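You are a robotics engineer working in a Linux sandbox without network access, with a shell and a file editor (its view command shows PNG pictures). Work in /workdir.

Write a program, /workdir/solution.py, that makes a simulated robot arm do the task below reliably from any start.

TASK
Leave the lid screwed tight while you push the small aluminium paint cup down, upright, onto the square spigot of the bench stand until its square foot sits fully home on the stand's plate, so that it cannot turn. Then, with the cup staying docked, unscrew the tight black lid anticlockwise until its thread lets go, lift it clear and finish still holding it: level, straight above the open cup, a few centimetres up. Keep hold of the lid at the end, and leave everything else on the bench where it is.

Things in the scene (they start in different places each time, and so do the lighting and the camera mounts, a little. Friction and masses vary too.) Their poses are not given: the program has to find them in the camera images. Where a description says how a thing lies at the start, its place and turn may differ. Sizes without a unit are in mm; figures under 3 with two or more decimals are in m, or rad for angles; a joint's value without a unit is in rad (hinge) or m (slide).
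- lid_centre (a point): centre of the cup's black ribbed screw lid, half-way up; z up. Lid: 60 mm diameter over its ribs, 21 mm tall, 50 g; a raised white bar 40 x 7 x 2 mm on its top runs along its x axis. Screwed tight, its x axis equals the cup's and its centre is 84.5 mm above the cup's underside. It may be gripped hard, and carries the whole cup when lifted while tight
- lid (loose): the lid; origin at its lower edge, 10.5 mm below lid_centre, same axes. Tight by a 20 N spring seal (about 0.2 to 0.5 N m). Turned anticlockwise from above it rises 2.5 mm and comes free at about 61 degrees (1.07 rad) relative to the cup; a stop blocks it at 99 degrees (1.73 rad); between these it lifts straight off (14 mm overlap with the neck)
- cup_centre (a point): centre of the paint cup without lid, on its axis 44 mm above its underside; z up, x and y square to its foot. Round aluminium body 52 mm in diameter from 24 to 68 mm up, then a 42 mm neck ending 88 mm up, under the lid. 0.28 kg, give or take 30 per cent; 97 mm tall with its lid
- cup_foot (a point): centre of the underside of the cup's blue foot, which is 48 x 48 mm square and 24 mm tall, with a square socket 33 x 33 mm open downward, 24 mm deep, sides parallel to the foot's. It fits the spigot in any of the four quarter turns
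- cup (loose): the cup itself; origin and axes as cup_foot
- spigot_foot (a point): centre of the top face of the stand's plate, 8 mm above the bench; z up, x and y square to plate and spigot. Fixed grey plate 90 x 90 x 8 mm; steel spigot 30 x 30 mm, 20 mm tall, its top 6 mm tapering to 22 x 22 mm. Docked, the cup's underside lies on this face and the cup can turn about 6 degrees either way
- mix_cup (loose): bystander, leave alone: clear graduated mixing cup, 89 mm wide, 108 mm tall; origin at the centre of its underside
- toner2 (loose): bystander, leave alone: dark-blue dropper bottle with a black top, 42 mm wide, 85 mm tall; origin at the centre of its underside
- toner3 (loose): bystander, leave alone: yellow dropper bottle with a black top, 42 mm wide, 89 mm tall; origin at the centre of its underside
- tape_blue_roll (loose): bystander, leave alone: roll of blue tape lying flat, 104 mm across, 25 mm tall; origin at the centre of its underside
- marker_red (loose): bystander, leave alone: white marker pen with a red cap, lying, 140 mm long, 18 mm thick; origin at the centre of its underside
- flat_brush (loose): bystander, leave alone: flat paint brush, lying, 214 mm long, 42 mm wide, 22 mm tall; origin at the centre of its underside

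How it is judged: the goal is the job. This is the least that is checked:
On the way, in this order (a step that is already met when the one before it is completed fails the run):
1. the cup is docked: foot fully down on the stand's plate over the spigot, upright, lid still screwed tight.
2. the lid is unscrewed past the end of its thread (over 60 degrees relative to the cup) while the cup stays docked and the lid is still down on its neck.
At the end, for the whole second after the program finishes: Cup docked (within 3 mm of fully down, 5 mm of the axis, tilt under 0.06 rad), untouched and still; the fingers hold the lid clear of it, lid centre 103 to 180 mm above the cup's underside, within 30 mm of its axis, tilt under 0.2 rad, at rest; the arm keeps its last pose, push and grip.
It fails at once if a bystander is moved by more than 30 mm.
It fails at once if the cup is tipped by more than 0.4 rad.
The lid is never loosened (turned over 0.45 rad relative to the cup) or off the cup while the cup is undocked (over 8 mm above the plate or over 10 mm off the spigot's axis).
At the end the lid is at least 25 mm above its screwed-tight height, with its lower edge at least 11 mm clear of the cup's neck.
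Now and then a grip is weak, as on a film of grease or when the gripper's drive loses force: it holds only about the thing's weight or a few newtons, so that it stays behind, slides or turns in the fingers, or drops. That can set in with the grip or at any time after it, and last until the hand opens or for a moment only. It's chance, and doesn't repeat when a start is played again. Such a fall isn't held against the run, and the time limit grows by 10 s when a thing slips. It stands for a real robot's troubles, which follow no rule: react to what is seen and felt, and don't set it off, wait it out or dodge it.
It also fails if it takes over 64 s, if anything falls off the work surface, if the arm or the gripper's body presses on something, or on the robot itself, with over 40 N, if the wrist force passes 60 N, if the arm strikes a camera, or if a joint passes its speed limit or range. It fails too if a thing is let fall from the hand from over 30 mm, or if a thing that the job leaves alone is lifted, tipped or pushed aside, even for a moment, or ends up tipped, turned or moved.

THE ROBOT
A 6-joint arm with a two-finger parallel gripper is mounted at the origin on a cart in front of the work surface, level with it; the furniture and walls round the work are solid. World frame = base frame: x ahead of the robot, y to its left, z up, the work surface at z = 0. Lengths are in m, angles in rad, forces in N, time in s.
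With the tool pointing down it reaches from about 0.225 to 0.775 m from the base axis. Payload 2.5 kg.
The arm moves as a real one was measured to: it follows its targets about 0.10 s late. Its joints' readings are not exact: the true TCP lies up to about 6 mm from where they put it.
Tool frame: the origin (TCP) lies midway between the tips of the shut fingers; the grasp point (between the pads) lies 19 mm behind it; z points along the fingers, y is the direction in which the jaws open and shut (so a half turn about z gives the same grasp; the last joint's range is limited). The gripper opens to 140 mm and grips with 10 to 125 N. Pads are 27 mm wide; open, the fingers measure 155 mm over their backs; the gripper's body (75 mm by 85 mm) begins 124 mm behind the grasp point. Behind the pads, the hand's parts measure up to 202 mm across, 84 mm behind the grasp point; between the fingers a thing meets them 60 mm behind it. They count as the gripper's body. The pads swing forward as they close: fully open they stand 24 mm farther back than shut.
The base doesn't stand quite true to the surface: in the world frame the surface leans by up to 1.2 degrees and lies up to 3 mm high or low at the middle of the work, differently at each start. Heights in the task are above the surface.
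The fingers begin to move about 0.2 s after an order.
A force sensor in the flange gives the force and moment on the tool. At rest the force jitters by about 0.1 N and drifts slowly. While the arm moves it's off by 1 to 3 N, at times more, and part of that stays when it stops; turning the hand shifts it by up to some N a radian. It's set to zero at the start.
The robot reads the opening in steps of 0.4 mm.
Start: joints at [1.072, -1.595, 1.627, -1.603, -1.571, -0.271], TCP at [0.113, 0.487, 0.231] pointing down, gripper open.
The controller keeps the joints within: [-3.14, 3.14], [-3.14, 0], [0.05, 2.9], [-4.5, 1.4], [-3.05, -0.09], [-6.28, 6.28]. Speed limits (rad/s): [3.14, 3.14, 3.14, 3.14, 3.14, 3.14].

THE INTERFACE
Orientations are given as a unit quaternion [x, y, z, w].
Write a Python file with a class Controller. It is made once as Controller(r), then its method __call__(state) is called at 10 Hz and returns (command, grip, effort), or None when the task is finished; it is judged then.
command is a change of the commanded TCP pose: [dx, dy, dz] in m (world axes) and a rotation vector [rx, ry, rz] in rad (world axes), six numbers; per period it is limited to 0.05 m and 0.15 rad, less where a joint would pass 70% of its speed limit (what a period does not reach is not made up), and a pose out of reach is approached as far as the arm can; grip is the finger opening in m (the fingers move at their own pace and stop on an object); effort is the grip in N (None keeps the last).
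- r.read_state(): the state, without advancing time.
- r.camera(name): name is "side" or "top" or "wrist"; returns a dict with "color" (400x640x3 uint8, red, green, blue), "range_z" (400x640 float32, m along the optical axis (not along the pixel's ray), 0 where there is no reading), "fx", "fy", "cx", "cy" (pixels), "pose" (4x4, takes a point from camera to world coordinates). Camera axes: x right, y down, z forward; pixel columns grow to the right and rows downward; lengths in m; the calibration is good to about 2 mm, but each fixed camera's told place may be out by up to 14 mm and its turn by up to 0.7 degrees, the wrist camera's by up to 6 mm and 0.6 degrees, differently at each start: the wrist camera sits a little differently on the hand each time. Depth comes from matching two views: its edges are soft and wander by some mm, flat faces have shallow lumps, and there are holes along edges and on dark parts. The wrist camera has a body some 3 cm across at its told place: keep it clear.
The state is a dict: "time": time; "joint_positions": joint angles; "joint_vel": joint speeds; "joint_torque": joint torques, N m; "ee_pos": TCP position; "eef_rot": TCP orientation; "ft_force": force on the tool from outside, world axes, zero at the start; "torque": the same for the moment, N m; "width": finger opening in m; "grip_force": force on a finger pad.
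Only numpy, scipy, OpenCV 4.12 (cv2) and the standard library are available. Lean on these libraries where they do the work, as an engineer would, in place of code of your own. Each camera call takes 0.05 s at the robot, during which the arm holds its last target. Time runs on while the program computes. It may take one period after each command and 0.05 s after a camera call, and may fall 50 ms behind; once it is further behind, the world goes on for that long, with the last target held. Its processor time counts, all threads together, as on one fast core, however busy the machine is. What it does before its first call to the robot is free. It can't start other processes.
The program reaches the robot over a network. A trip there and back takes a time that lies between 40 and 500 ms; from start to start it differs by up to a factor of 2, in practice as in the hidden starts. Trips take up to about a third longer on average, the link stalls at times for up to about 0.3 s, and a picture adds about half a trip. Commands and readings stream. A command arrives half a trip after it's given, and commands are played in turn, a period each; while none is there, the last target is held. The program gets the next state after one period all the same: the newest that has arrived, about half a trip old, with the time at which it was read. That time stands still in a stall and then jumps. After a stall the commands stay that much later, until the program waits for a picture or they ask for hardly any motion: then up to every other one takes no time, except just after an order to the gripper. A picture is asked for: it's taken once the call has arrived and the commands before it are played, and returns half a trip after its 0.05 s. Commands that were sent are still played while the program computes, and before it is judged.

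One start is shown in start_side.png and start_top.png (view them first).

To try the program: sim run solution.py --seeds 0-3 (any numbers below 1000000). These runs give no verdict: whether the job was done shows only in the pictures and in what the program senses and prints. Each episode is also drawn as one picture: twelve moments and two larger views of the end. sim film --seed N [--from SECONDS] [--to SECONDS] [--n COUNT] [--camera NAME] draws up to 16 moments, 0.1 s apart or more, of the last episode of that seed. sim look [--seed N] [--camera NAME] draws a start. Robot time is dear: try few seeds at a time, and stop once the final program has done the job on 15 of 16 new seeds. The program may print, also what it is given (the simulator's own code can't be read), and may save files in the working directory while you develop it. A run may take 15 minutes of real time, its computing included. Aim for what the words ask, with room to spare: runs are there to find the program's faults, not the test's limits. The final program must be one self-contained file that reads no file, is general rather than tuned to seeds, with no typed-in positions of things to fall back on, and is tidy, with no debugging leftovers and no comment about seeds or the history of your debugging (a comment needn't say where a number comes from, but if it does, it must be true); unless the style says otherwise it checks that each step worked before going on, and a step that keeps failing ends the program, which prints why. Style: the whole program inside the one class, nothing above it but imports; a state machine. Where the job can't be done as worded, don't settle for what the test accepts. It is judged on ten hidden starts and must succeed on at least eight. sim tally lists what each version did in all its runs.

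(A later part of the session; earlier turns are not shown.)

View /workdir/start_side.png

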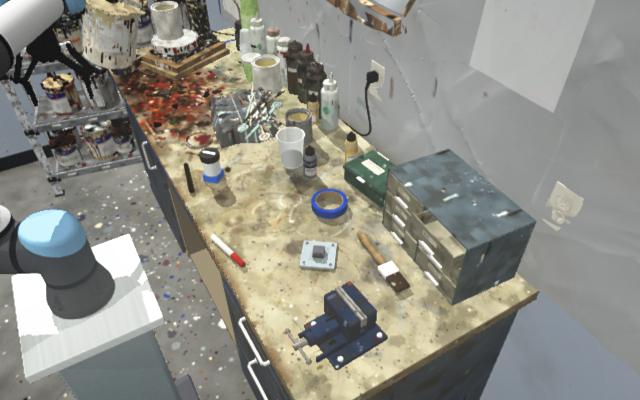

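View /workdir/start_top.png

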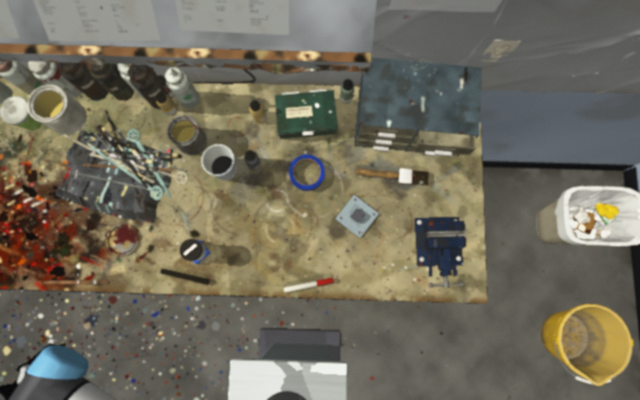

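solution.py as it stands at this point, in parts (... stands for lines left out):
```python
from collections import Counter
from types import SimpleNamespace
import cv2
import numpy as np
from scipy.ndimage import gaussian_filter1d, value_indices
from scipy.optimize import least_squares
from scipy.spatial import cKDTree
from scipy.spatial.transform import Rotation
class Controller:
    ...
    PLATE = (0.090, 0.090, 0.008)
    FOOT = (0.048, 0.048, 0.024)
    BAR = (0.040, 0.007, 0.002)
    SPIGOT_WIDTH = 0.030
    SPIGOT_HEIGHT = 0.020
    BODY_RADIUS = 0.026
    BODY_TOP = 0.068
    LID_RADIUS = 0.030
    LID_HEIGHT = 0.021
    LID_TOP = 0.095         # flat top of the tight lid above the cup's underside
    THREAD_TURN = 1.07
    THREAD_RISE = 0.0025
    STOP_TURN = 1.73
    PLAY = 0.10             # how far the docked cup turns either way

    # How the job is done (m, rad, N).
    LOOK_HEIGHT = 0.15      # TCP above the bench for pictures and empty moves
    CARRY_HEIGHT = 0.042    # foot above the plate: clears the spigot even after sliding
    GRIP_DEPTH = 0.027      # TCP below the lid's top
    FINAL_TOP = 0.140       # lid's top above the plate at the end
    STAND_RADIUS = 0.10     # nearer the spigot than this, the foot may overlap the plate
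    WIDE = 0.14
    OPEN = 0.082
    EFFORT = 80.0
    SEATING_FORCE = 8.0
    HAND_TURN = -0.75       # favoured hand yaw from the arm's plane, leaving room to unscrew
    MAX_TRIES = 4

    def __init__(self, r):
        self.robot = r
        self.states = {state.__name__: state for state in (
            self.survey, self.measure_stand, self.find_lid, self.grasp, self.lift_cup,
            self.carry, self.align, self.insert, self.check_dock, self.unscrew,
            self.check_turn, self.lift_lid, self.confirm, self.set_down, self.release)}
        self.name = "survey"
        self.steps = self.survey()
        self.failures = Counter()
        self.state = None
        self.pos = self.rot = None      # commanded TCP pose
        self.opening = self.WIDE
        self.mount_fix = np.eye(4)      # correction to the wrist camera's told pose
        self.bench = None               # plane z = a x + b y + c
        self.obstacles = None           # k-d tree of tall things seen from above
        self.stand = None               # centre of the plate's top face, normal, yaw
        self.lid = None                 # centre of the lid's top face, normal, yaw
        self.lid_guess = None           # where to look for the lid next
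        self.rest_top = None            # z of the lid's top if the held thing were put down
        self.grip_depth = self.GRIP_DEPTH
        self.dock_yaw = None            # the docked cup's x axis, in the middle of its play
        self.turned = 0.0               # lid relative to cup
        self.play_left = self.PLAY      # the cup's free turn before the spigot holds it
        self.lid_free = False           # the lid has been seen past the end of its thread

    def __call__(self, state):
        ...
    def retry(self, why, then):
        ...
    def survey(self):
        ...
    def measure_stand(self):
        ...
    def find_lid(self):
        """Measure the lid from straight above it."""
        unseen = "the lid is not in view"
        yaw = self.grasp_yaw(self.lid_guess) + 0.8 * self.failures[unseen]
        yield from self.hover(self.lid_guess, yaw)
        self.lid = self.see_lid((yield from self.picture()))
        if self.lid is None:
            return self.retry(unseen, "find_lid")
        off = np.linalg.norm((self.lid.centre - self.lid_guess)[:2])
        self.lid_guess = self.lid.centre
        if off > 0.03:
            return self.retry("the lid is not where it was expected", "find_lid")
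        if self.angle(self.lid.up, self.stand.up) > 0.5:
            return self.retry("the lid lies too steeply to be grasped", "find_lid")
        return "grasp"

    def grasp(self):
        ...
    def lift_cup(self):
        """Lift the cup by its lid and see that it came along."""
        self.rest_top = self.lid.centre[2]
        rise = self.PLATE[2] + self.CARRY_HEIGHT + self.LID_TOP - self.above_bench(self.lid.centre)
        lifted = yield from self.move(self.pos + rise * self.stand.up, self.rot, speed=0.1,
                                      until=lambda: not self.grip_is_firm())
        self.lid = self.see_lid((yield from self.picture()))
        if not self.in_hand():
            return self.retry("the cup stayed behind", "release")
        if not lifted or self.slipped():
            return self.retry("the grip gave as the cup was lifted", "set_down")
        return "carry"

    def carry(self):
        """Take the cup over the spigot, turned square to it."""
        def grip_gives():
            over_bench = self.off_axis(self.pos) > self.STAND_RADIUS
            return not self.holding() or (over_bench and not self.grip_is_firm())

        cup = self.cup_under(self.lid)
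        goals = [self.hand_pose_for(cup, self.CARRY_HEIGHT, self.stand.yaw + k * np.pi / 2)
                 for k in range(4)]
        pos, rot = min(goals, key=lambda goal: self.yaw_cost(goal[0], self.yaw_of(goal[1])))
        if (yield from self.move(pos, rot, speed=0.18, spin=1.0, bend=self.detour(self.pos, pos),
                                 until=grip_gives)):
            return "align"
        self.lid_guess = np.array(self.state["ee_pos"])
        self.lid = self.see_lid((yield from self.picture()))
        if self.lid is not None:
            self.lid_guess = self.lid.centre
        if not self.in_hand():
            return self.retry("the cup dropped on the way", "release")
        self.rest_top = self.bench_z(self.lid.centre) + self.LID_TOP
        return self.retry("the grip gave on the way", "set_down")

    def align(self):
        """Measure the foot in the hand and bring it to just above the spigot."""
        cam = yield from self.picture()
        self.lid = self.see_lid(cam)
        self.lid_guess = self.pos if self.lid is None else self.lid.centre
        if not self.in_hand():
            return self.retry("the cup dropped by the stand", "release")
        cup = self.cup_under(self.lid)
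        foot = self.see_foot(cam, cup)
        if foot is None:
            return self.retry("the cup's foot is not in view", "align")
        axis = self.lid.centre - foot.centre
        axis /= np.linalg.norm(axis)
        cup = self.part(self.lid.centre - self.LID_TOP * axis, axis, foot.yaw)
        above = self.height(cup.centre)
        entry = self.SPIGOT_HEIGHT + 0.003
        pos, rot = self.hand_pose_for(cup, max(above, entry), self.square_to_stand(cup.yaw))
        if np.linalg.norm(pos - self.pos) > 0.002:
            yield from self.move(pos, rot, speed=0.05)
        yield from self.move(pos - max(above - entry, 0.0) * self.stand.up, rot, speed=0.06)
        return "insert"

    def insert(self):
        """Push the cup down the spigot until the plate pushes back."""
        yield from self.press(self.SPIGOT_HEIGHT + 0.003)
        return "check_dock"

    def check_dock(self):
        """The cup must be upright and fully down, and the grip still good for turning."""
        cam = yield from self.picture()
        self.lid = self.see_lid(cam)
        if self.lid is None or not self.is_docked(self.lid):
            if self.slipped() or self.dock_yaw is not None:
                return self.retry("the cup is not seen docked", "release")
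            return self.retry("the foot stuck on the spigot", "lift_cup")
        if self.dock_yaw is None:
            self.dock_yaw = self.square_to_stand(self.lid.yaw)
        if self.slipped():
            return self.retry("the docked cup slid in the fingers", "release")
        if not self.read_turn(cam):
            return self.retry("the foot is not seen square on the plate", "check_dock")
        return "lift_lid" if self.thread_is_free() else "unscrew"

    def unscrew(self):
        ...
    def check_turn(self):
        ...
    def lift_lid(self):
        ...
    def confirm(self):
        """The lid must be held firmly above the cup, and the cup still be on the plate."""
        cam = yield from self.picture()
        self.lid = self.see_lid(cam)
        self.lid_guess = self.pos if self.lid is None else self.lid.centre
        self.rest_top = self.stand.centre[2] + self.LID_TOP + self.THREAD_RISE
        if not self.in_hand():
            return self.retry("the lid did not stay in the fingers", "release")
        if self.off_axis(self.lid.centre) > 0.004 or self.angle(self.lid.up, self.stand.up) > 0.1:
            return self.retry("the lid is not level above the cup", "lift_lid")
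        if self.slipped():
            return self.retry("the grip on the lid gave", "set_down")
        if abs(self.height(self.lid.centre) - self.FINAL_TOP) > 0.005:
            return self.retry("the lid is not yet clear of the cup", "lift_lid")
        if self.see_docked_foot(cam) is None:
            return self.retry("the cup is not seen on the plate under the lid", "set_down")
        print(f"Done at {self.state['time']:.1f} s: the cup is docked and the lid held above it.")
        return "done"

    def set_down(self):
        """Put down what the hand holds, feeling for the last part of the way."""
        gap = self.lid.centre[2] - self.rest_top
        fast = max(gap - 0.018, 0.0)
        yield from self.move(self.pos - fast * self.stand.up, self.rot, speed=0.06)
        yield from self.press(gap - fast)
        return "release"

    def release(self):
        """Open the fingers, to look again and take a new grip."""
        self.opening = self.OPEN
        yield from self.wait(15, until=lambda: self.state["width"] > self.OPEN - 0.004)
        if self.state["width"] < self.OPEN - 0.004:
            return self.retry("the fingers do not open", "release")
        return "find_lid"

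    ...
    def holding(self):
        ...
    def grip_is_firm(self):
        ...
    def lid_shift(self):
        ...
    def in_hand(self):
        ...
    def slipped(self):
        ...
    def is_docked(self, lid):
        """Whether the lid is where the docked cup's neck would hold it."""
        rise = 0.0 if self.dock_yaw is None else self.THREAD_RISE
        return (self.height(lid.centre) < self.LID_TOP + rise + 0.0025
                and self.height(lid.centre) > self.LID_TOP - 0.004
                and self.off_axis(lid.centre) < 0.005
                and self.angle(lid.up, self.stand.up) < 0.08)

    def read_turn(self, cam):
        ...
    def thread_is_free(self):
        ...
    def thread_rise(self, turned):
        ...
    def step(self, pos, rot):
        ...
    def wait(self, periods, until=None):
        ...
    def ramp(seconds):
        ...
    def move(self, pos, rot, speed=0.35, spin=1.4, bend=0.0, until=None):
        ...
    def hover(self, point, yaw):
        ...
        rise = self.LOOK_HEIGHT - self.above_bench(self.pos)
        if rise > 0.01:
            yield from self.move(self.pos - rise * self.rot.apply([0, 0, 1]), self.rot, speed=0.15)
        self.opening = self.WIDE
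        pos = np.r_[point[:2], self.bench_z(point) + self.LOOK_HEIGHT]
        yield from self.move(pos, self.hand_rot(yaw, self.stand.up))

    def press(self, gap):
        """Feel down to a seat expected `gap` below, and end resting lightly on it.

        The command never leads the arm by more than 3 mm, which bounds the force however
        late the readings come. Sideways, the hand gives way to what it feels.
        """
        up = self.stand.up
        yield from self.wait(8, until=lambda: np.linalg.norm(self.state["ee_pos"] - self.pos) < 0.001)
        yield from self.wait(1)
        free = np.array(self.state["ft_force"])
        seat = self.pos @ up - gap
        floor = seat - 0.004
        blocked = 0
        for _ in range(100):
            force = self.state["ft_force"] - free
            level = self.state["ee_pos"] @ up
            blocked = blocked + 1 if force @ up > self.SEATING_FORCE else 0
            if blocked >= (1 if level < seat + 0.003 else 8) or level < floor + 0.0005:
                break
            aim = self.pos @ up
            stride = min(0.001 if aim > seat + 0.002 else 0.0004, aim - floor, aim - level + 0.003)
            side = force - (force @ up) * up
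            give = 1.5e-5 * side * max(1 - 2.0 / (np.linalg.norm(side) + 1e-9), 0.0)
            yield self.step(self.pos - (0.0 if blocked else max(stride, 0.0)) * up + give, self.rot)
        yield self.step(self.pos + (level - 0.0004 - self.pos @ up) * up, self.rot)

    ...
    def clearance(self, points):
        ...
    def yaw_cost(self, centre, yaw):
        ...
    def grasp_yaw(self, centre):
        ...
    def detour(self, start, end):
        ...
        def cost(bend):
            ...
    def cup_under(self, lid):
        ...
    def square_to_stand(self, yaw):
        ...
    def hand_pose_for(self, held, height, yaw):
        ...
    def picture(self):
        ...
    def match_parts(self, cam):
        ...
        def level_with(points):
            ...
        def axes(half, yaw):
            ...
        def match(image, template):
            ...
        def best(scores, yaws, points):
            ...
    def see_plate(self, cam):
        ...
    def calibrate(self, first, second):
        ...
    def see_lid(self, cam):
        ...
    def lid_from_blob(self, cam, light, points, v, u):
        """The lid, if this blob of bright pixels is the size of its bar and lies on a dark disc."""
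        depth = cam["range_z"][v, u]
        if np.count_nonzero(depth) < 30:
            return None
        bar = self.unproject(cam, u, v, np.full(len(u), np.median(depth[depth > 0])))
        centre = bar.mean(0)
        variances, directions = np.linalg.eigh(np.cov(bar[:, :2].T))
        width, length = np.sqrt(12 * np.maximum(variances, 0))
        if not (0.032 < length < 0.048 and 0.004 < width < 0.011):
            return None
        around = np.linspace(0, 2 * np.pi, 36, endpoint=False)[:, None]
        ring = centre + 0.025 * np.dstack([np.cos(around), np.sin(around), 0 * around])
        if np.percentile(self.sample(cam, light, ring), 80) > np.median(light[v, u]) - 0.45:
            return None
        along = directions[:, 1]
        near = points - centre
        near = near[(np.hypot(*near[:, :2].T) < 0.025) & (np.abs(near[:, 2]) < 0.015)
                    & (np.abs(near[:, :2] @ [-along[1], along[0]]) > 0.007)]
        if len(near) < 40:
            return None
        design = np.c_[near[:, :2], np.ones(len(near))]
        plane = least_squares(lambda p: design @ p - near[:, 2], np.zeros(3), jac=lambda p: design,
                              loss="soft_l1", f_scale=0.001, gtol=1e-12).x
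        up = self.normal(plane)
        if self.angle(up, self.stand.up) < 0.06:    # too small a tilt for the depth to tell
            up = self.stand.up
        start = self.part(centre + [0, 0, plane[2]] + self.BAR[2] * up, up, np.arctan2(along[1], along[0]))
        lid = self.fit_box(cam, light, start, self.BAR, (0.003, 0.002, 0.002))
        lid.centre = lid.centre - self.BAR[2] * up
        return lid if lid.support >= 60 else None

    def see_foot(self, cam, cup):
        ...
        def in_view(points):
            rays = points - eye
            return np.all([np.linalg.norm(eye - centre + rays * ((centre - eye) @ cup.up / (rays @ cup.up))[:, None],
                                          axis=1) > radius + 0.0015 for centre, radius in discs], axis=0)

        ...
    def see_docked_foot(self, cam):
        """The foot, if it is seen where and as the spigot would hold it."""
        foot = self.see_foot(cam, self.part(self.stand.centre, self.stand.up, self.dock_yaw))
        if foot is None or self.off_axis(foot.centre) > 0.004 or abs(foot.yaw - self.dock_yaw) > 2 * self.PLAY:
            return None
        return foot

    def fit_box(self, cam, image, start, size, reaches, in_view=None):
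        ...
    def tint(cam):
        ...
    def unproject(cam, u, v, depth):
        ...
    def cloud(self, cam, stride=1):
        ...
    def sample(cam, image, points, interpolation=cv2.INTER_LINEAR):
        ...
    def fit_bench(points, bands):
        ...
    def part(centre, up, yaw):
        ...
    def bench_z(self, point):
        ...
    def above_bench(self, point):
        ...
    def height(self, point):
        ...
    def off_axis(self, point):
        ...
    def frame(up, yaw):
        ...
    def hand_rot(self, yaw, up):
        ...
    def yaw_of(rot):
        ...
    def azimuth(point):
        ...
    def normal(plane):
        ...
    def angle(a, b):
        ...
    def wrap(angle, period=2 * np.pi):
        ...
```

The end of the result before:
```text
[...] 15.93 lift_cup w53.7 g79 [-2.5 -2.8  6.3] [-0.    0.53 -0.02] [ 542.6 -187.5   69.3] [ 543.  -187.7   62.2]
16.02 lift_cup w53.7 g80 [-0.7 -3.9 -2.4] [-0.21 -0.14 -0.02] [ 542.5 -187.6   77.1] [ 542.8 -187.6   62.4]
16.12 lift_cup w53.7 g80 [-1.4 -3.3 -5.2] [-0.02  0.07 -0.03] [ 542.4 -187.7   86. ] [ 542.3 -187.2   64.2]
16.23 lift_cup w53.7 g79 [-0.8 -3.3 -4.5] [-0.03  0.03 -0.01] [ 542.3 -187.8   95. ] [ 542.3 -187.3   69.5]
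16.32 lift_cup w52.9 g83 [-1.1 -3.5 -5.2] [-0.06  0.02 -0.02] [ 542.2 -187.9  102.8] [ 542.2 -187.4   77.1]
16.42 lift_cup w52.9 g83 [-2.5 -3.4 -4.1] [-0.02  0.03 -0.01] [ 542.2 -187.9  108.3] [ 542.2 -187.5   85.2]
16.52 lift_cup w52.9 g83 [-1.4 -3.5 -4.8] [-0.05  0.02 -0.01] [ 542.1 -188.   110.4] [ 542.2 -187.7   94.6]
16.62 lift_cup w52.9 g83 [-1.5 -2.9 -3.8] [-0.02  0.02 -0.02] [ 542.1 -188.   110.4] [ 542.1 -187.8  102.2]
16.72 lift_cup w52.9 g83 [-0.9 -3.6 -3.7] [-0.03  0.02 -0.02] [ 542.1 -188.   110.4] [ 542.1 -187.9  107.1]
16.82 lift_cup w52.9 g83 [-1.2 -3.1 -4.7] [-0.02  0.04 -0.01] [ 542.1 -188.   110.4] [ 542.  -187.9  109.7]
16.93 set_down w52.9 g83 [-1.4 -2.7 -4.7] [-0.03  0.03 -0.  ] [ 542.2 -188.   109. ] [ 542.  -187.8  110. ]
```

```bash
cd /workdir; python3 - <<'E'
s=open('solution.py').read()
def between(a,b,new):
    global s
    i=s.index(a); j=s.index(b); s=s[:i]+new+s[j:]
def rep(a,b):
    global s
    assert s.count(a)==1,a
    s=s.replace(a,b)
between("        above = self.height(cup.centre)","    def check_dock",'''        above = max(self.height(cup.centre), self.SPIGOT_HEIGHT + 0.003)
        yield from self.move(*self.hand_pose_for(cup, above, self.square_to_stand(cup.yaw)), speed=0.05)
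        self.gap = above
        return "insert"

    def insert(self):
        """Push the cup down the spigot until the plate pushes back."""
        yield from self.press()
        return "check_dock"

''')
rep("and bring it to just above the spigot.","and line it up with the spigot.")
between("    def set_down(self):","    def release(self):",'''    def set_down(self):
        """Put down what the hand holds."""
        yield from self.press()
        return "release"

''')
rep('''        self.rest_top = None            # z of the lid's top if the held thing were put down
''','''        self.gap = 0.0                  # from the held thing down to where it would rest
''')
rep('''        self.rest_top = self.lid.centre[2]
''','''        rest = self.lid.centre[2]
''')
rep('''            return self.retry("the grip gave as the cup was lifted"''','''            self.gap = self.lid.centre[2] - rest
            return self.retry("the grip gave as the cup was lifted"''')
rep("self.rest_top = self.bench_z(self.lid.centre) + self.LID_TOP","self.gap = self.above_bench(self.lid.centre) - self.LID_TOP")
rep('''        self.rest_top = self.stand.centre[2] + self.LID_TOP + self.THREAD_RISE
''','')
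rep('''        if self.slipped():
            return self.retry("the grip on the lid gave"''','''        self.gap = self.height(self.lid.centre) - self.LID_TOP - self.THREAD_RISE
        if self.slipped():
            return self.retry("the grip on the lid gave"''')
rep("def press(self, gap):","def press(self):")
rep("expected `gap` below","expected `self.gap` below")
rep("seat = self.pos @ up - gap","seat = self.pos @ up - self.gap")
rep("for _ in range(100):","for _ in range(150):")
rep('''            if blocked >= (1 if level < seat + 0.003 else 8) or level < floor + 0.0005:
''','''            stopped = blocked >= (1 if level < seat + 0.003 else 8)
            if stopped or level < floor + 0.0005 or not self.holding():
''')
rep("min(0.001 if aim","min(0.0012 if aim")
rep("MAX_TRIES = 4","MAX_TRIES = 5")
open('solution.py','w').write(s)
E
cat > inj.py <<'E'

B2=Controller
class Controller(B2):
    fired=None; n=0; done_f=()
    def hook(s,st,out):
        if out is None: return out
        s.n=s.n+1 if s.name==s.last else 0; s.last=s.name
        for tag,cond,dur,w in FAULTS:
            if tag not in s.done_f and cond(s):
                s.done_f+=(tag,); s.fired=[dur,w]; print('>>> inject',tag,st['time'])
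        if s.fired and s.fired[0]>0:
            s.fired[0]-=1; return out[0],s.fired[1],out[2]
        return out
    def hand_pose_for(s,held,h,yaw):
        p,r=super().hand_pose_for(held,h,yaw)
        if s.name=='align' and ERRS: e=ERRS.pop(0); print('>>> offset',e); p=p+e
        return p,r
E
mk(){ (cat solution.py devtail.py inj.py; echo "$2") > $1; }
mk tA.py "FAULTS=[('carrydrop',lambda s:s.name=='carry' and s.n==8,3,0.066),('unscrew',lambda s:s.name=='unscrew' and s.n==9,4,0.064)]; ERRS=[]"
mk tB.py "FAULTS=[('liddrop',lambda s:s.name=='lift_lid' and s.n==12,5,0.066)]; ERRS=[[0.007,0.004,0],[0.003,-0.002,0]]"
mk tC.py "FAULTS=[('insertdrop',lambda s:s.name=='insert' and s.n==4,3,0.066),('lidstay',lambda s:s.name=='lift_lid' and s.n==0,4,0.064)]; ERRS=[]"
sim run tA.py --seeds 8-8 | grep -v '  foot'; sim run tB.py --seeds 9-9| grep -v '  foot'; sim run tC.py --seeds 10-10| grep -v '  foot'
```

```text
seed 8: ran (38.86 s)
  peaks (forces smoothed over 0.04 s; joint_speed as a share of its limit): {'wrist_N': 13.09, 'joint_speed': 0.42}
  printed:
        8.3 find_lid: h 85.7 off 244.9 tilt 0.00 yaw 2.56 sup 96 shift [-0.89  5.12 83.26] w 139.9 gf 0 [-2.85  6.59  0.12]
        11.8 lift_cup: h 135.6 off 244.8 tilt 0.00 yaw 2.56 sup 96 shift [-0.01  0.07  0.99] w 54.4 gf 80 [-2.35  7.02 -4.24]
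    >>> inject carrydrop 12.5917
        carry no lid 0.0 0.0
    13.6 s, carry: the cup dropped on the way; going to release.
        15.5 find_lid: h 86.5 off 129.4 tilt 0.00 yaw 2.06 sup 96 shift [-12.71  -8.06  82.5 ] w 139.9 gf 0 [ 0.69 11.2   0.2 ]
        19.0 lift_cup: h 135.7 off 129.2 tilt 0.00 yaw 2.06 sup 96 shift [0.25 0.06 0.97] w 53.7 gf 80 [ 0.62 11.58 -4.24]
        20.6 align: h 137.0 off 0.1 tilt 0.00 yaw 1.41 sup 96 shift [0.27 0.05 0.95] w 53.7 gf 80 [ 4.94 12.05 -3.79]
        25.9 check_dock: h 94.8 off 0.5 tilt 0.00 yaw 1.41 sup 96 shift [0.21 0.04 0.93] w 53.7 gf 81 [ 3.9  11.71  5.86]
           turned 0.001
    >>> inject unscrew 26.85
        28.0 check_turn: h 95.7 off 0.9 tilt 0.00 yaw 1.91 sup 96 shift [0.49 0.05 2.07] w 54.4 gf 79 [-1.63 11.68  7.66]
           turned 0.423
    28.0 s, check_turn: the lid slipped while it was turned; going to release.
        30.4 find_lid: h 96.0 off 0.5 tilt 0.00 yaw 1.91 sup 96 shift [ 0.35 -0.5  72.94] w 139.9 gf 0 [ 2.33 11.93 -0.19]
        33.1 check_dock: h 95.7 off 0.9 tilt 0.00 yaw 1.91 sup 96 shift [0.21 0.08 0.79] w 53.7 gf 79 [ 0.29 11.45  6.81]
           turned 0.423
        35.3 check_turn: h 97.1 off 0.9 tilt 0.00 yaw 2.91 sup 96 shift [0.22 0.03 0.8 ] w 53.7 gf 79 [-3.12  8.44  5.32]
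           turned 1.388
        37.5 confirm: h 139.6 off 0.2 tilt 0.00 yaw 2.90 sup 96 shift [0.22 0.05 0.81] w 53.7 gf 80 [-2.1   7.27 -0.84]
    Done at 37.5 s: the cup is docked and the lid held above it.
    data/r_536_-116.pkl
seed 8 drawn, picture: /workdir/pics/film_21_8.png
1 run
seed 9: ran (41.46 s, 0.12 s of it while the program computed)
  peaks (forces smoothed over 0.04 s; joint_speed as a share of its limit): {'wrist_N': 16.39, 'joint_speed': 0.43}
  printed:
        8.0 find_lid: h 87.9 off 277.9 tilt 0.00 yaw 2.99 sup 96 shift [ 1.69 -6.76 81.13] w 139.9 gf 0 [-6.33 -0.07  0.08]
        11.4 lift_cup: h 135.5 off 278.2 tilt 0.00 yaw 2.98 sup 96 shift [0.39 0.14 1.  ] w 53.7 gf 80 [-6.89 -1.   -4.65]
        14.4 align: h 137.0 off 0.1 tilt 0.00 yaw -2.54 sup 96 shift [0.41 0.09 1.  ] w 53.7 gf 80 [-4.6  -2.99 -4.61]
    >>> offset [0.007, 0.004, 0]
        19.1 check_dock: h 114.1 off 9.0 tilt 0.00 yaw -2.53 sup 96 shift [0.46 0.07 0.94] w 53.7 gf 81 [-3.64 -1.3   9.47]
    19.1 s, check_dock: the foot stuck on the spigot; going to lift_cup.
        20.1 lift_cup: h 135.5 off 8.1 tilt 0.00 yaw -2.53 sup 96 shift [0.43 0.08 0.97] w 53.7 gf 80 [-4.77 -2.43 -5.  ]
        20.7 align: h 137.0 off 0.0 tilt 0.00 yaw -2.54 sup 96 shift [0.45 0.06 0.93] w 53.7 gf 80 [-4.55 -2.48 -4.1 ]
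    >>> offset [0.003, -0.002, 0]
        26.8 check_dock: h 94.8 off 3.4 tilt 0.00 yaw -2.54 sup 96 shift [0.41 0.1  0.99] w 53.7 gf 81 [-8.85  0.42  5.87]
           turned 0.004
        30.0 check_turn: h 97.3 off 3.4 tilt 0.00 yaw 2.10 sup 96 shift [0.41 0.04 0.96] w 53.7 gf 81 [-5.32 -0.16  5.57]
           turned 1.386
    >>> inject liddrop 31.1667
        32.1 confirm: h 99.3 off 6.5 tilt 0.22 yaw 2.11 sup 96 shift [ 0.09  6.16 41.47] w 37.4 gf 0 [-0.01 -1.   -0.68]
    32.1 s, confirm: the lid did not stay in the fingers; going to release.
        35.5 find_lid: h 99.4 off 6.3 tilt 0.22 yaw 2.10 sup 96 shift [ 0.6  -0.4  69.62] w 139.9 gf 0 [-5.9  -2.34 -0.27]
        40.0 confirm: h 139.6 off 0.9 tilt 0.00 yaw 2.11 sup 96 shift [0.88 0.18 0.34] w 54.4 gf 81 [-5.13 -2.26 -1.14]
    Done at 40.0 s: the cup is docked and the lid held above it.
    data/r_598_69.pkl
seed 9 drawn, picture: /workdir/pics/film_22_9.png
1 run
seed 10: ran (48.08 s, 0.06 s of it while the program computed)
  peaks (forces smoothed over 0.04 s; joint_speed as a share of its limit): {'wrist_N': 13.32, 'joint_speed': 0.42}
  printed:
        8.7 find_lid: h 85.0 off 336.5 tilt 0.00 yaw 2.29 sup 96 shift [-0.1   2.17 83.99] w 139.9 gf 0 [3.73 1.25 0.15]
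        12.1 lift_cup: h 136.3 off 336.5 tilt 0.00 yaw 2.29 sup 96 shift [ 0.13 -0.08  0.45] w 54.1 gf 80 [ 3.45  1.53 -3.65]
        15.6 align: h 136.9 off 0.1 tilt 0.00 yaw 2.07 sup 96 shift [ 0.13 -0.06  0.51] w 54.1 gf 80 [ 3.76  1.65 -3.04]
    >>> inject insertdrop 16.0667
        check_dock no lid 0.0 0.0
    17.2 s, check_dock: the cup is not seen docked; going to release.
        19.3 find_lid: h 95.6 off 1.0 tilt 0.00 yaw 2.07 sup 96 shift [-0.48  0.75 73.38] w 139.9 gf 0 [ 4.48  0.22 -0.38]
        21.9 check_dock: h 95.6 off 0.6 tilt 0.00 yaw 2.07 sup 96 shift [ 0.26 -0.02  0.56] w 54.8 gf 79 [3.89 0.46 6.61]
           turned 0.005
        25.1 check_turn: h 97.9 off 0.9 tilt 0.00 yaw -2.71 sup 96 shift [ 0.25 -0.04  0.61] w 54.8 gf 79 [1.49 2.17 4.73]
           turned 1.385
    >>> inject lidstay 24.8417
        26.0 confirm: h 98.4 off 0.9 tilt 0.00 yaw -2.71 sup 96 shift [ 0.29 -0.05  7.29] w 54.1 gf 80 [0.79 2.27 1.94]
    26.0 s, confirm: the grip on the lid gave; going to set_down.
        30.9 find_lid: h 99.0 off 0.4 tilt 0.00 yaw -2.54 sup 96 shift [ 0.98 -1.04 69.97] w 139.9 gf 0 [ 4.4   0.25 -0.47]
        33.6 check_dock: h 98.6 off 0.5 tilt 0.00 yaw -2.54 sup 96 shift [0.25 0.03 0.61] w 54.8 gf 80 [4.9  0.85 2.48]
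           turned 1.572
        35.2 confirm: h 130.1 off 0.6 tilt 0.00 yaw -2.77 sup 96 shift [ 0.29 -0.01  3.  ] w 56.3 gf 23 [ 4.45  0.27 -0.69]
    35.2 s, confirm: the grip on the lid gave; going to set_down.
        41.9 find_lid: h 99.0 off 0.3 tilt 0.00 yaw -2.77 sup 96 shift [ 0.09 -0.37 69.93] w 139.9 gf 0 [ 4.52  0.1  -0.45]
        44.5 check_dock: h 98.7 off 0.6 tilt 0.00 yaw -2.77 sup 96 shift [ 0.15 -0.08  0.6 ] w 54.1 gf 80 [5.19 0.66 2.16]
           turned 1.339
        46.7 confirm: h 139.7 off 0.2 tilt 0.00 yaw -2.77 sup 96 shift [ 0.15 -0.06  0.62] w 54.1 gf 80 [ 4.62 -0.02 -0.61]
    Done at 46.7 s: the cup is docked and the lid held above it.
    data/r_522_-238.pkl
seed 10 drawn, picture: /workdir/pics/film_23_10.png
1 run
```

```bash
cd /workdir; mk(){ (cat solution.py devtail.py inj.py; echo "$2") > $1; }
mk tD.py "FAULTS=[('edge',lambda s:s.name=='carry' and s.off_axis(s.pos)<0.075,3,0.066)]; ERRS=[]"
sim run tD.py --seeds 11-12 | grep -v '  foot'
cat > clr.py <<'E'
import glob,pickle,numpy as np
from solution import Controller
class R:
    def __init__(s,c): s.c=c
    def camera(s,n): return s.c
for f in sorted(glob.glob('data/p0*')):
    c=Controller(R(pickle.load(open(f,'rb'))['top'])); list(c.survey())
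    def cl(ctr,yaws):
        a=np.c_[-np.sin(yaws),np.cos(yaws)]
        return round(1e3*min(c.clearance(ctr[:2]+np.multiply.outer([-.055,-.04,.04,.055],a)),.1))
    g=c.grasp_yaw(c.lid_guess); st=c.stand.centre
    ds=[cl(st,min(o+np.arange(4)*np.pi/2,key=lambda y:c.yaw_cost(st,y))+np.linspace(0,1.5,9)) for o in np.linspace(0,1.4,4)]
    e=np.r_[st[:2],c.lid_guess[2]]; b=c.detour(c.lid_guess,e); s=np.linspace(0,1,40)[:,None]
    print('grasp',round(g-c.azimuth(c.lid_guess),2),cl(c.lid_guess,np.array([g])),'dock',ds,'path',round(1e3*min(.1,c.clearance(c.lid_guess+s*(e-c.lid_guess)+4*s*(1-s)*b))),np.round(b*1e3))
E
python3 clr.py
```

```text
seed 11: ran (23.4 s, 0.06 s of it while the program computed)
  peaks (forces smoothed over 0.04 s; joint_speed as a share of its limit): {'wrist_N': 8.45, 'joint_speed': 0.42}
  printed:
        7.6 find_lid: h 85.9 off 270.2 tilt 0.00 yaw 1.52 sup 96 shift [-0.86  0.17 83.06] w 139.9 gf 0 [-2.03  2.41  0.45]
        11.0 lift_cup: h 136.0 off 270.1 tilt 0.00 yaw 1.52 sup 96 shift [ 0.18 -0.05  0.73] w 54.8 gf 80 [-1.45  2.73 -3.19]
    >>> inject edge 12.5
        carry no lid 0.0 0.0
    13.6 s, carry: the cup dropped on the way; going to release.
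        find_lid no lid 0.13986 0.0
    15.3 s, find_lid: the lid is not in view; going to find_lid.
        find_lid no lid 0.13986 0.0
    16.7 s, find_lid: the lid is not in view; going to find_lid.
        find_lid no lid 0.13986 0.0
    18.1 s, find_lid: the lid is not in view; going to find_lid.
        find_lid no lid 0.13986 0.0
    19.5 s, find_lid: the lid is not in view; going to find_lid.
        20.9 find_lid: h -7.7 off 145.4 tilt 0.00 yaw 1.65 sup 68 shift [132.59 -51.88 176.63] w 139.9 gf 0 [1.86 0.42 0.46]
    20.9 s, find_lid: the lid is not where it was expected; going to find_lid.
        find_lid no lid 0.13986 0.0
    Giving up in find_lid: the lid is not in view, 5 times.
    data/r_460_-59.pkl
seed 12: ran (33.39 s, 0.07 s of it while the program computed)
  peaks (forces smoothed over 0.04 s; joint_speed as a share of its limit): {'wrist_N': 8.56, 'joint_speed': 0.42}
  printed:
        7.5 find_lid: h 88.3 off 355.7 tilt 0.00 yaw 1.22 sup 96 shift [ 2.5  -3.95 80.7 ] w 139.9 gf 0 [1.91 2.35 0.2 ]
        10.9 lift_cup: h 135.9 off 355.9 tilt 0.00 yaw 1.22 sup 96 shift [0.29 0.13 0.69] w 53.7 gf 80 [ 2.1   1.61 -4.44]
    >>> inject edge 13.0167
        14.2 carry: h 90.1 off 93.0 tilt 0.18 yaw 1.04 sup 96 shift [11.65 83.29 47.99] w 0.0 gf 0 [0.   1.08 0.03]
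    14.2 s, carry: the cup dropped on the way; going to release.
        16.7 find_lid: h 90.5 off 92.8 tilt 0.18 yaw 1.04 sup 96 shift [-1.11  0.11 78.55] w 139.9 gf 0 [0.62 2.76 0.08]
        20.1 lift_cup: h 136.4 off 93.4 tilt 0.18 yaw 1.04 sup 96 shift [0.8  0.03 0.16] w 53.7 gf 80 [ 1.43  2.04 -4.08]
        21.4 align: h 137.0 off 0.1 tilt 0.00 yaw 1.05 sup 96 shift [0.8  0.02 0.17] w 53.7 gf 80 [ 1.72  1.82 -3.98]
        26.8 check_dock: h 95.4 off 0.4 tilt 0.00 yaw 1.05 sup 96 shift [ 0.8  -0.    0.12] w 53.7 gf 81 [0.53 2.78 4.7 ]
           turned 0.002
        29.8 check_turn: h 97.8 off 0.8 tilt 0.00 yaw 2.55 sup 96 shift [0.78 0.04 0.12] w 53.7 gf 81 [-0.97 -0.34  3.4 ]
           turned 1.388
        32.0 confirm: h 139.7 off 0.3 tilt 0.00 yaw 2.55 sup 96 shift [0.8  0.02 0.1 ] w 53.7 gf 81 [-0.32  0.37 -0.75]
    Done at 32.0 s: the cup is docked and the lid held above it.
    data/r_502_254.pkl
seed 11 drawn, picture: /workdir/pics/film_25_11.png
seed 12 drawn, picture: /workdir/pics/film_25_12.png
2 run
grasp -0.75 50 dock [100, 100, 100, 100] path 82 [ 0. -0.  0.]
grasp -0.75 100 dock [95, 90, 100, 100] path 100 [-0.  0.  0.]
grasp -0.75 100 dock [46, 59, 60, 46] path 100 [-0.  0.  0.]
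grasp -0.75 100 dock [59, 62, 62, 61] path 73 [-0.  0.  0.]
grasp -0.75 70 dock [80, 78, 78, 84] path 100 [ 0. -0.  0.]
grasp -0.05 49 dock [100, 100, 100, 100] path 71 [ 0. -0.  0.]
grasp -0.75 100 dock [48, 40, 40, 51] path 94 [-0.  0.  0.]
grasp -0.75 56 dock [100, 100, 100, 100] path 77 [ 0. -0.  0.]
grasp -0.75 100 dock [100, 100, 100, 100] path 100 [ 0. -0.  0.]
grasp -0.75 100 dock [60, 80, 69, 60] path 100 [-0. -0.  0.]
```

```bash
cd /workdir; sim film --seed 11 --from 12.4 --to 14.2 --n 12 --camera wrist; python3 - <<'E'
import pickle,cv2,numpy as np
log,pics=pickle.load(open('data/r_460_-59.pkl','rb'))
cv2.imwrite('m.png',np.vstack([np.hstack([pics[i][1]['color'][...,::-1] for i in r]) for r in ((4,5),(6,9))]))
E
```

View /workdir/m.png

```text
picture: /workdir/pics/part_0_11.png
```

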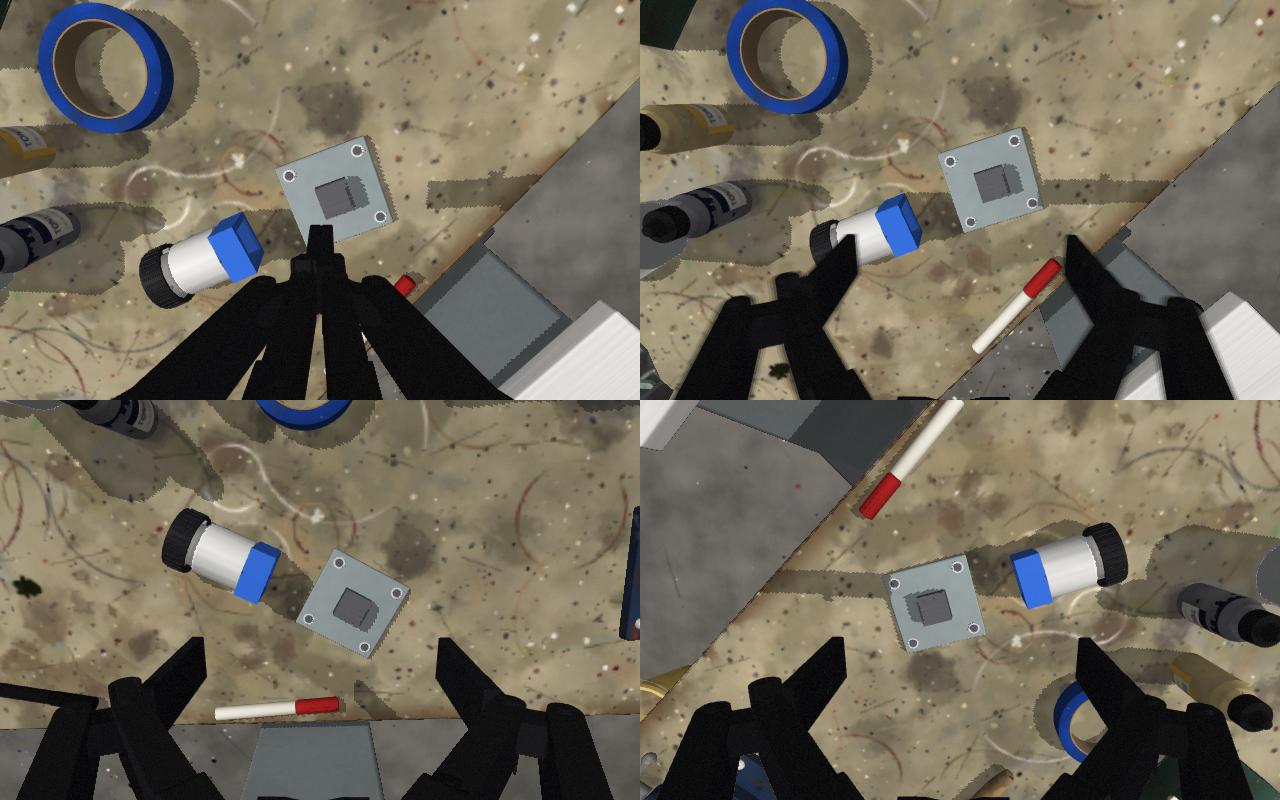

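```bash
cd /workdir; python3 - <<'E'
s=open('solution.py').read()
def rep(a,b):
    global s
    assert s.count(a)==1,a
    s=s.replace(a,b)
rep('''        centre = bar.mean(0)
''','''        centre = bar.mean(0)
        if self.above_bench(centre) < 0.7 * self.LID_HEIGHT:
            return None
''')
rep("0.8 * self.failures[unseen]","0.8 * (self.failures[unseen] % 3)")
rep('''            rays = points - eye
            return np.all([np.linalg.norm(eye - centre + rays * ((centre - eye) @ cup.up / (rays @ cup.up))[:, None],
                                          axis=1) > radius + 0.0015 for centre, radius in discs], axis=0)
''','''            rays = (points - eye) / ((points - eye) @ cup.up)[:, None]
            clear = np.ones(len(points), bool)
            for centre, radius in discs:
                crossing = eye + rays * ((centre - eye) @ cup.up)
                clear &= np.linalg.norm(crossing - centre, axis=1) > radius + 0.0015
            return clear
''')
rep('''        if foot is None or self.off_axis(foot.centre) > 0.004 or abs(foot.yaw - self.dock_yaw) > 2 * self.PLAY:
            return None
        return foot
''','''        if foot is None or self.off_axis(foot.centre) > 0.004:
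            return None
        return foot if abs(foot.yaw - self.dock_yaw) < 2 * self.PLAY else None
''')
rep('''        return (self.height(lid.centre) < self.LID_TOP + rise + 0.0025
                and self.height(lid.centre) > self.LID_TOP - 0.004
''','''        return (-0.004 < self.height(lid.centre) - self.LID_TOP < rise + 0.0025
''')
rep('''        above = max(self.height(cup.centre), self.SPIGOT_HEIGHT + 0.003)
        yield from self.move(*self.hand_pose_for(cup, above, self.square_to_stand(cup.yaw)), speed=0.05)
        self.gap = above
''','''        self.gap = max(self.height(cup.centre), self.SPIGOT_HEIGHT + 0.003)
        pos, rot = self.hand_pose_for(cup, self.gap, self.square_to_stand(cup.yaw))
        yield from self.move(pos, rot, speed=0.05)
''')
rep("# foot above the plate: clears the spigot even after sliding","# foot above the plate, with room to slide and clear the spigot")
open('solution.py','w').write(s)
E
awk 'length>110{print FILENAME": "FNR}' solution.py; python3 -m pyflakes solution.py 2>&1|head; sed -n 1,345p solution.py
```

```text
from collections import Counter
from types import SimpleNamespace

import cv2
import numpy as np
from scipy.ndimage import gaussian_filter1d, value_indices
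from scipy.optimize import least_squares
from scipy.spatial import cKDTree
from scipy.spatial.transform import Rotation


class Controller:
    """Docks the paint cup on the stand, unscrews its lid and holds the lid above it.

    A state machine. Each state is a generator that yields one command per period and
    returns the name of the next state. Undisturbed, the states run in this order:

        survey, measure_stand, find_lid, grasp, lift_cup, carry, align, insert,
        check_dock, unscrew, check_turn, lift_lid, confirm

    After a slip, set_down and release lead back to find_lid.
    """

    # The parts (m, rad).
    PLATE = (0.090, 0.090, 0.008)
    FOOT = (0.048, 0.048, 0.024)
    BAR = (0.040, 0.007, 0.002)
    SPIGOT_WIDTH = 0.030
    SPIGOT_HEIGHT = 0.020
    BODY_RADIUS = 0.026
    BODY_TOP = 0.068
    LID_RADIUS = 0.030
    LID_HEIGHT = 0.021
    LID_TOP = 0.095         # flat top of the tight lid above the cup's underside
    THREAD_TURN = 1.07
    THREAD_RISE = 0.0025
    STOP_TURN = 1.73
    PLAY = 0.10             # how far the docked cup turns either way

    # How the job is done (m, rad, N).
    LOOK_HEIGHT = 0.15      # TCP above the bench for pictures and empty moves
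    CARRY_HEIGHT = 0.042    # foot above the plate, with room to slide and clear the spigot
    GRIP_DEPTH = 0.027      # TCP below the lid's top
    FINAL_TOP = 0.140       # lid's top above the plate at the end
    STAND_RADIUS = 0.10     # nearer the spigot than this, the foot may overlap the plate
    WIDE = 0.14
    OPEN = 0.082
    EFFORT = 80.0
    SEATING_FORCE = 8.0
    HAND_TURN = -0.75       # favoured hand yaw from the arm's plane, leaving room to unscrew
    MAX_TRIES = 5

    def __init__(self, r):
        self.robot = r
        self.states = {state.__name__: state for state in (
            self.survey, self.measure_stand, self.find_lid, self.grasp, self.lift_cup,
            self.carry, self.align, self.insert, self.check_dock, self.unscrew,
            self.check_turn, self.lift_lid, self.confirm, self.set_down, self.release)}
        self.name = "survey"
        self.steps = self.survey()
        self.failures = Counter()
        self.state = None
        self.pos = self.rot = None      # commanded TCP pose
        self.opening = self.WIDE
        self.mount_fix = np.eye(4)      # correction to the wrist camera's told pose
        self.bench = None               # plane z = a x + b y + c
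        self.obstacles = None           # k-d tree of tall things seen from above
        self.stand = None               # centre of the plate's top face, normal, yaw
        self.lid = None                 # centre of the lid's top face, normal, yaw
        self.lid_guess = None           # where to look for the lid next
        self.gap = 0.0                  # from the held thing down to where it would rest
        self.grip_depth = self.GRIP_DEPTH
        self.dock_yaw = None            # the docked cup's x axis, in the middle of its play
        self.turned = 0.0               # lid relative to cup
        self.play_left = self.PLAY      # the cup's free turn before the spigot holds it
        self.lid_free = False           # the lid has been seen past the end of its thread

    def __call__(self, state):
        self.state = state
        if self.pos is None:
            self.pos, self.rot = np.array(state["ee_pos"]), Rotation.from_quat(state["eef_rot"])
        while self.name in self.states:
            try:
                return next(self.steps), self.opening, self.EFFORT
            except StopIteration as end:
                self.name = end.value
                if self.name in self.states:
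                    self.steps = self.states[self.name]()
        return None

    def retry(self, why, then):
        """The state to go to after a failed step; the program ends if it keeps failing."""
        self.failures[why] += 1
        if self.failures[why] >= self.MAX_TRIES:
            print(f"Giving up in {self.name}: {why}, {self.MAX_TRIES} times.")
            return "failed"
        print(f"{self.state['time']:.1f} s, {self.name}: {why}; going to {then}.")
        return then

    # ------------------------------------------------------------------ states

    def survey(self):
        """Find the stand, the cup and the tall things round them from the top camera."""
        yield from self.wait(1)
        cam = self.robot.camera("top")
        points = self.cloud(cam)
        points = points[(points[:, 0] > 0.25) & (np.hypot(*points[:, :2].T) < 0.85)]
        self.bench = self.fit_bench(points[::7], (0.02, 0.01, 0.005))
        stand, cup = self.match_parts(cam)
        if min(stand.score, cup.score) < 0.6:
            return self.retry("the stand or the cup is not in view", "survey")
        height = self.above_bench(points)
        apart = np.hypot(*(points - cup.centre)[:, :2].T) > 0.05
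        self.obstacles = cKDTree(points[(height > 0.045) & (height < 0.25) & apart, :2])
        self.stand, self.lid_guess = stand, cup.centre
        return "measure_stand"

    def measure_stand(self):
        """See the plate with the hand turned two ways, which also calibrates the wrist camera."""
        guess = self.stand.centre
        views = []
        for turn in (-self.HAND_TURN, self.HAND_TURN):
            yield from self.hover(guess, self.azimuth(guess) + turn)
            cam = yield from self.picture()
            plate = self.see_plate(cam)
            if plate is None:
                return self.retry("the plate's outline does not fit", "measure_stand")
            views.append((cam["pose"], plate))
        self.calibrate(*views)
        shift = self.stand.centre - guess
        self.obstacles = cKDTree(self.obstacles.data + shift[:2])
        self.lid_guess = self.lid_guess + shift
        slope = -self.stand.up[:2] / self.stand.up[2]
        self.bench = np.r_[slope, self.stand.centre[2] - self.PLATE[2] - slope @ self.stand.centre[:2]]
        return "find_lid"

    def find_lid(self):
        """Measure the lid from straight above it."""
        unseen = "the lid is not in view"
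        yaw = self.grasp_yaw(self.lid_guess) + 0.8 * (self.failures[unseen] % 3)
        yield from self.hover(self.lid_guess, yaw)
        self.lid = self.see_lid((yield from self.picture()))
        if self.lid is None:
            return self.retry(unseen, "find_lid")
        off = np.linalg.norm((self.lid.centre - self.lid_guess)[:2])
        self.lid_guess = self.lid.centre
        if off > 0.03:
            return self.retry("the lid is not where it was expected", "find_lid")
        if self.angle(self.lid.up, self.stand.up) > 0.5:
            return self.retry("the lid lies too steeply to be grasped", "find_lid")
        return "grasp"

    def grasp(self):
        """Close the fingers on the lid's rim."""
        lid = self.lid
        self.grip_depth = min(self.GRIP_DEPTH, self.above_bench(lid.centre) - 0.005)
        rot = self.hand_rot(self.grasp_yaw(lid.centre), lid.up)
        self.opening = self.OPEN
        yield from self.move(lid.centre + 0.025 * lid.up, rot)
        yield from self.wait(10, until=lambda: self.state["width"] < self.OPEN + 0.03)
        yield from self.move(lid.centre - self.grip_depth * lid.up, rot, speed=0.1)
        yield from self.wait(2)
        self.opening = 0.0
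        yield from self.wait(15, until=self.grip_is_firm)
        yield from self.wait(1)
        if not (self.holding() and self.grip_is_firm()):
            return self.retry("the fingers have no firm hold of the lid", "release")
        if self.is_docked(lid):
            return "check_dock"
        if self.lid_free:
            return "lift_lid"
        return "lift_cup" if self.dock_yaw is None else "check_dock"

    def lift_cup(self):
        """Lift the cup by its lid and see that it came along."""
        rest = self.lid.centre[2]
        rise = self.PLATE[2] + self.CARRY_HEIGHT + self.LID_TOP - self.above_bench(self.lid.centre)
        lifted = yield from self.move(self.pos + rise * self.stand.up, self.rot, speed=0.1,
                                      until=lambda: not self.grip_is_firm())
        self.lid = self.see_lid((yield from self.picture()))
        if not self.in_hand():
            return self.retry("the cup stayed behind", "release")
        if not lifted or self.slipped():
            self.gap = self.lid.centre[2] - rest
            return self.retry("the grip gave as the cup was lifted", "set_down")
        return "carry"

    def carry(self):
        """Take the cup over the spigot, turned square to it."""
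        def grip_gives():
            over_bench = self.off_axis(self.pos) > self.STAND_RADIUS
            return not self.holding() or (over_bench and not self.grip_is_firm())

        cup = self.cup_under(self.lid)
        goals = [self.hand_pose_for(cup, self.CARRY_HEIGHT, self.stand.yaw + k * np.pi / 2)
                 for k in range(4)]
        pos, rot = min(goals, key=lambda goal: self.yaw_cost(goal[0], self.yaw_of(goal[1])))
        if (yield from self.move(pos, rot, speed=0.18, spin=1.0, bend=self.detour(self.pos, pos),
                                 until=grip_gives)):
            return "align"
        self.lid_guess = np.array(self.state["ee_pos"])
        self.lid = self.see_lid((yield from self.picture()))
        if self.lid is not None:
            self.lid_guess = self.lid.centre
        if not self.in_hand():
            return self.retry("the cup dropped on the way", "release")
        self.gap = self.above_bench(self.lid.centre) - self.LID_TOP
        return self.retry("the grip gave on the way", "set_down")

    def align(self):
        """Measure the foot in the hand and line it up with the spigot."""
        cam = yield from self.picture()
        self.lid = self.see_lid(cam)
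        self.lid_guess = self.pos if self.lid is None else self.lid.centre
        if not self.in_hand():
            return self.retry("the cup dropped by the stand", "release")
        cup = self.cup_under(self.lid)
        foot = self.see_foot(cam, cup)
        if foot is None:
            return self.retry("the cup's foot is not in view", "align")
        axis = self.lid.centre - foot.centre
        axis /= np.linalg.norm(axis)
        cup = self.part(self.lid.centre - self.LID_TOP * axis, axis, foot.yaw)
        self.gap = max(self.height(cup.centre), self.SPIGOT_HEIGHT + 0.003)
        pos, rot = self.hand_pose_for(cup, self.gap, self.square_to_stand(cup.yaw))
        yield from self.move(pos, rot, speed=0.05)
        return "insert"

    def insert(self):
        """Push the cup down the spigot until the plate pushes back."""
        yield from self.press()
        return "check_dock"

    def check_dock(self):
        """The cup must be upright and fully down, and the grip still good for turning."""
        cam = yield from self.picture()
        self.lid = self.see_lid(cam)
        if self.lid is None or not self.is_docked(self.lid):
            if self.slipped() or self.dock_yaw is not None:
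                return self.retry("the cup is not seen docked", "release")
            return self.retry("the foot stuck on the spigot", "lift_cup")
        if self.dock_yaw is None:
            self.dock_yaw = self.square_to_stand(self.lid.yaw)
        if self.slipped():
            return self.retry("the docked cup slid in the fingers", "release")
        if not self.read_turn(cam):
            return self.retry("the foot is not seen square on the plate", "check_dock")
        return "lift_lid" if self.thread_is_free() else "unscrew"

    def unscrew(self):
        """Turn the lid about its axis to half-way between thread end and stop, rising with it."""
        goal = (self.THREAD_TURN + self.STOP_TURN) / 2
        play = self.play_left if goal > self.turned else 0.0
        total = goal - self.turned + play
        pos, rot, pivot, up = self.pos, self.rot, self.lid.centre, self.stand.up
        force, torque = self.state["ft_force"], self.state["torque"]
        for share in self.ramp(abs(total) / 0.9):
            turn = Rotation.from_rotvec(share * total * up)
            turned = self.turned + max(share * total - play, 0.0)
            rise = self.thread_rise(turned) - self.thread_rise(self.turned)
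            yield self.step(pivot + turn.apply(pos - pivot) + rise * up, turn * rot)
            if (not self.grip_is_firm() or np.linalg.norm(self.state["ft_force"] - force) > 35.0
                    or abs((self.state["torque"] - torque) @ up) > 2.0):
                break
        return "check_turn"

    def check_turn(self):
        """The lid must have turned past the end of its thread, with the cup still docked."""
        cam = yield from self.picture()
        self.lid = self.see_lid(cam)
        if self.lid is None or not self.is_docked(self.lid) or not self.read_turn(cam):
            return self.retry("the cup is not seen docked after turning", "release")
        if not self.thread_is_free() or self.slipped():
            return self.retry("the lid slipped while it was turned", "release")
        return "lift_lid"

    def lift_lid(self):
        """Draw the lid straight off the neck, then hold it level above the cup."""
        self.lid_free = True
        on_neck = self.is_docked(self.lid)
        pos, rot = self.hand_pose_for(self.lid, self.FINAL_TOP, self.lid.yaw)
        rise = self.FINAL_TOP - self.height(self.lid.centre)
        if (yield from self.move(self.pos + rise * self.stand.up, self.rot, speed=max(rise, 0.03),
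                                 until=lambda: on_neck and not self.grip_is_firm())):
            yield from self.move(pos, rot, speed=0.15, bend=self.detour(self.pos, pos))
        return "confirm"

    def confirm(self):
        """The lid must be held firmly above the cup, and the cup still be on the plate."""
        cam = yield from self.picture()
        self.lid = self.see_lid(cam)
        self.lid_guess = self.pos if self.lid is None else self.lid.centre
        if not self.in_hand():
            return self.retry("the lid did not stay in the fingers", "release")
        if self.off_axis(self.lid.centre) > 0.004 or self.angle(self.lid.up, self.stand.up) > 0.1:
            return self.retry("the lid is not level above the cup", "lift_lid")
        self.gap = self.height(self.lid.centre) - self.LID_TOP - self.THREAD_RISE
        if self.slipped():
            return self.retry("the grip on the lid gave", "set_down")
        if abs(self.height(self.lid.centre) - self.FINAL_TOP) > 0.005:
            return self.retry("the lid is not yet clear of the cup", "lift_lid")
        if self.see_docked_foot(cam) is None:
            return self.retry("the cup is not seen on the plate under the lid", "set_down")
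        print(f"Done at {self.state['time']:.1f} s: the cup is docked and the lid held above it.")
        return "done"

    def set_down(self):
        """Put down what the hand holds."""
        yield from self.press()
        return "release"

    def release(self):
        """Open the fingers, to look again and take a new grip."""
        self.opening = self.OPEN
        yield from self.wait(15, until=lambda: self.state["width"] > self.OPEN - 0.004)
        if self.state["width"] < self.OPEN - 0.004:
            return self.retry("the fingers do not open", "release")
        return "find_lid"

    # ------------------------------------------------------------------ checks

    def holding(self):
        return 0.046 < self.state["width"] < 0.066

    def grip_is_firm(self):
        return self.state["grip_force"] > 0.6 * self.EFFORT

    def lid_shift(self):
        """Where the lid is in the hand, from where it was gripped, in tool axes."""
        hand = Rotation.from_quat(self.state["eef_rot"])
        return hand.inv().apply(self.lid.centre - self.state["ee_pos"]) + [0, 0, self.grip_depth]

    def in_hand(self):
        if self.lid is None or not self.holding():
            return False
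        shift = self.lid_shift()
        return np.linalg.norm(shift[:2]) < 0.02 and shift[2] < self.grip_depth

    def slipped(self):
        return not (self.in_hand() and self.grip_is_firm()
                    and np.linalg.norm(self.lid_shift()) < 0.0035)

    def is_docked(self, lid):
        """Whether the lid is where the docked cup's neck would hold it."""
        rise = 0.0 if self.dock_yaw is None else self.THREAD_RISE
```

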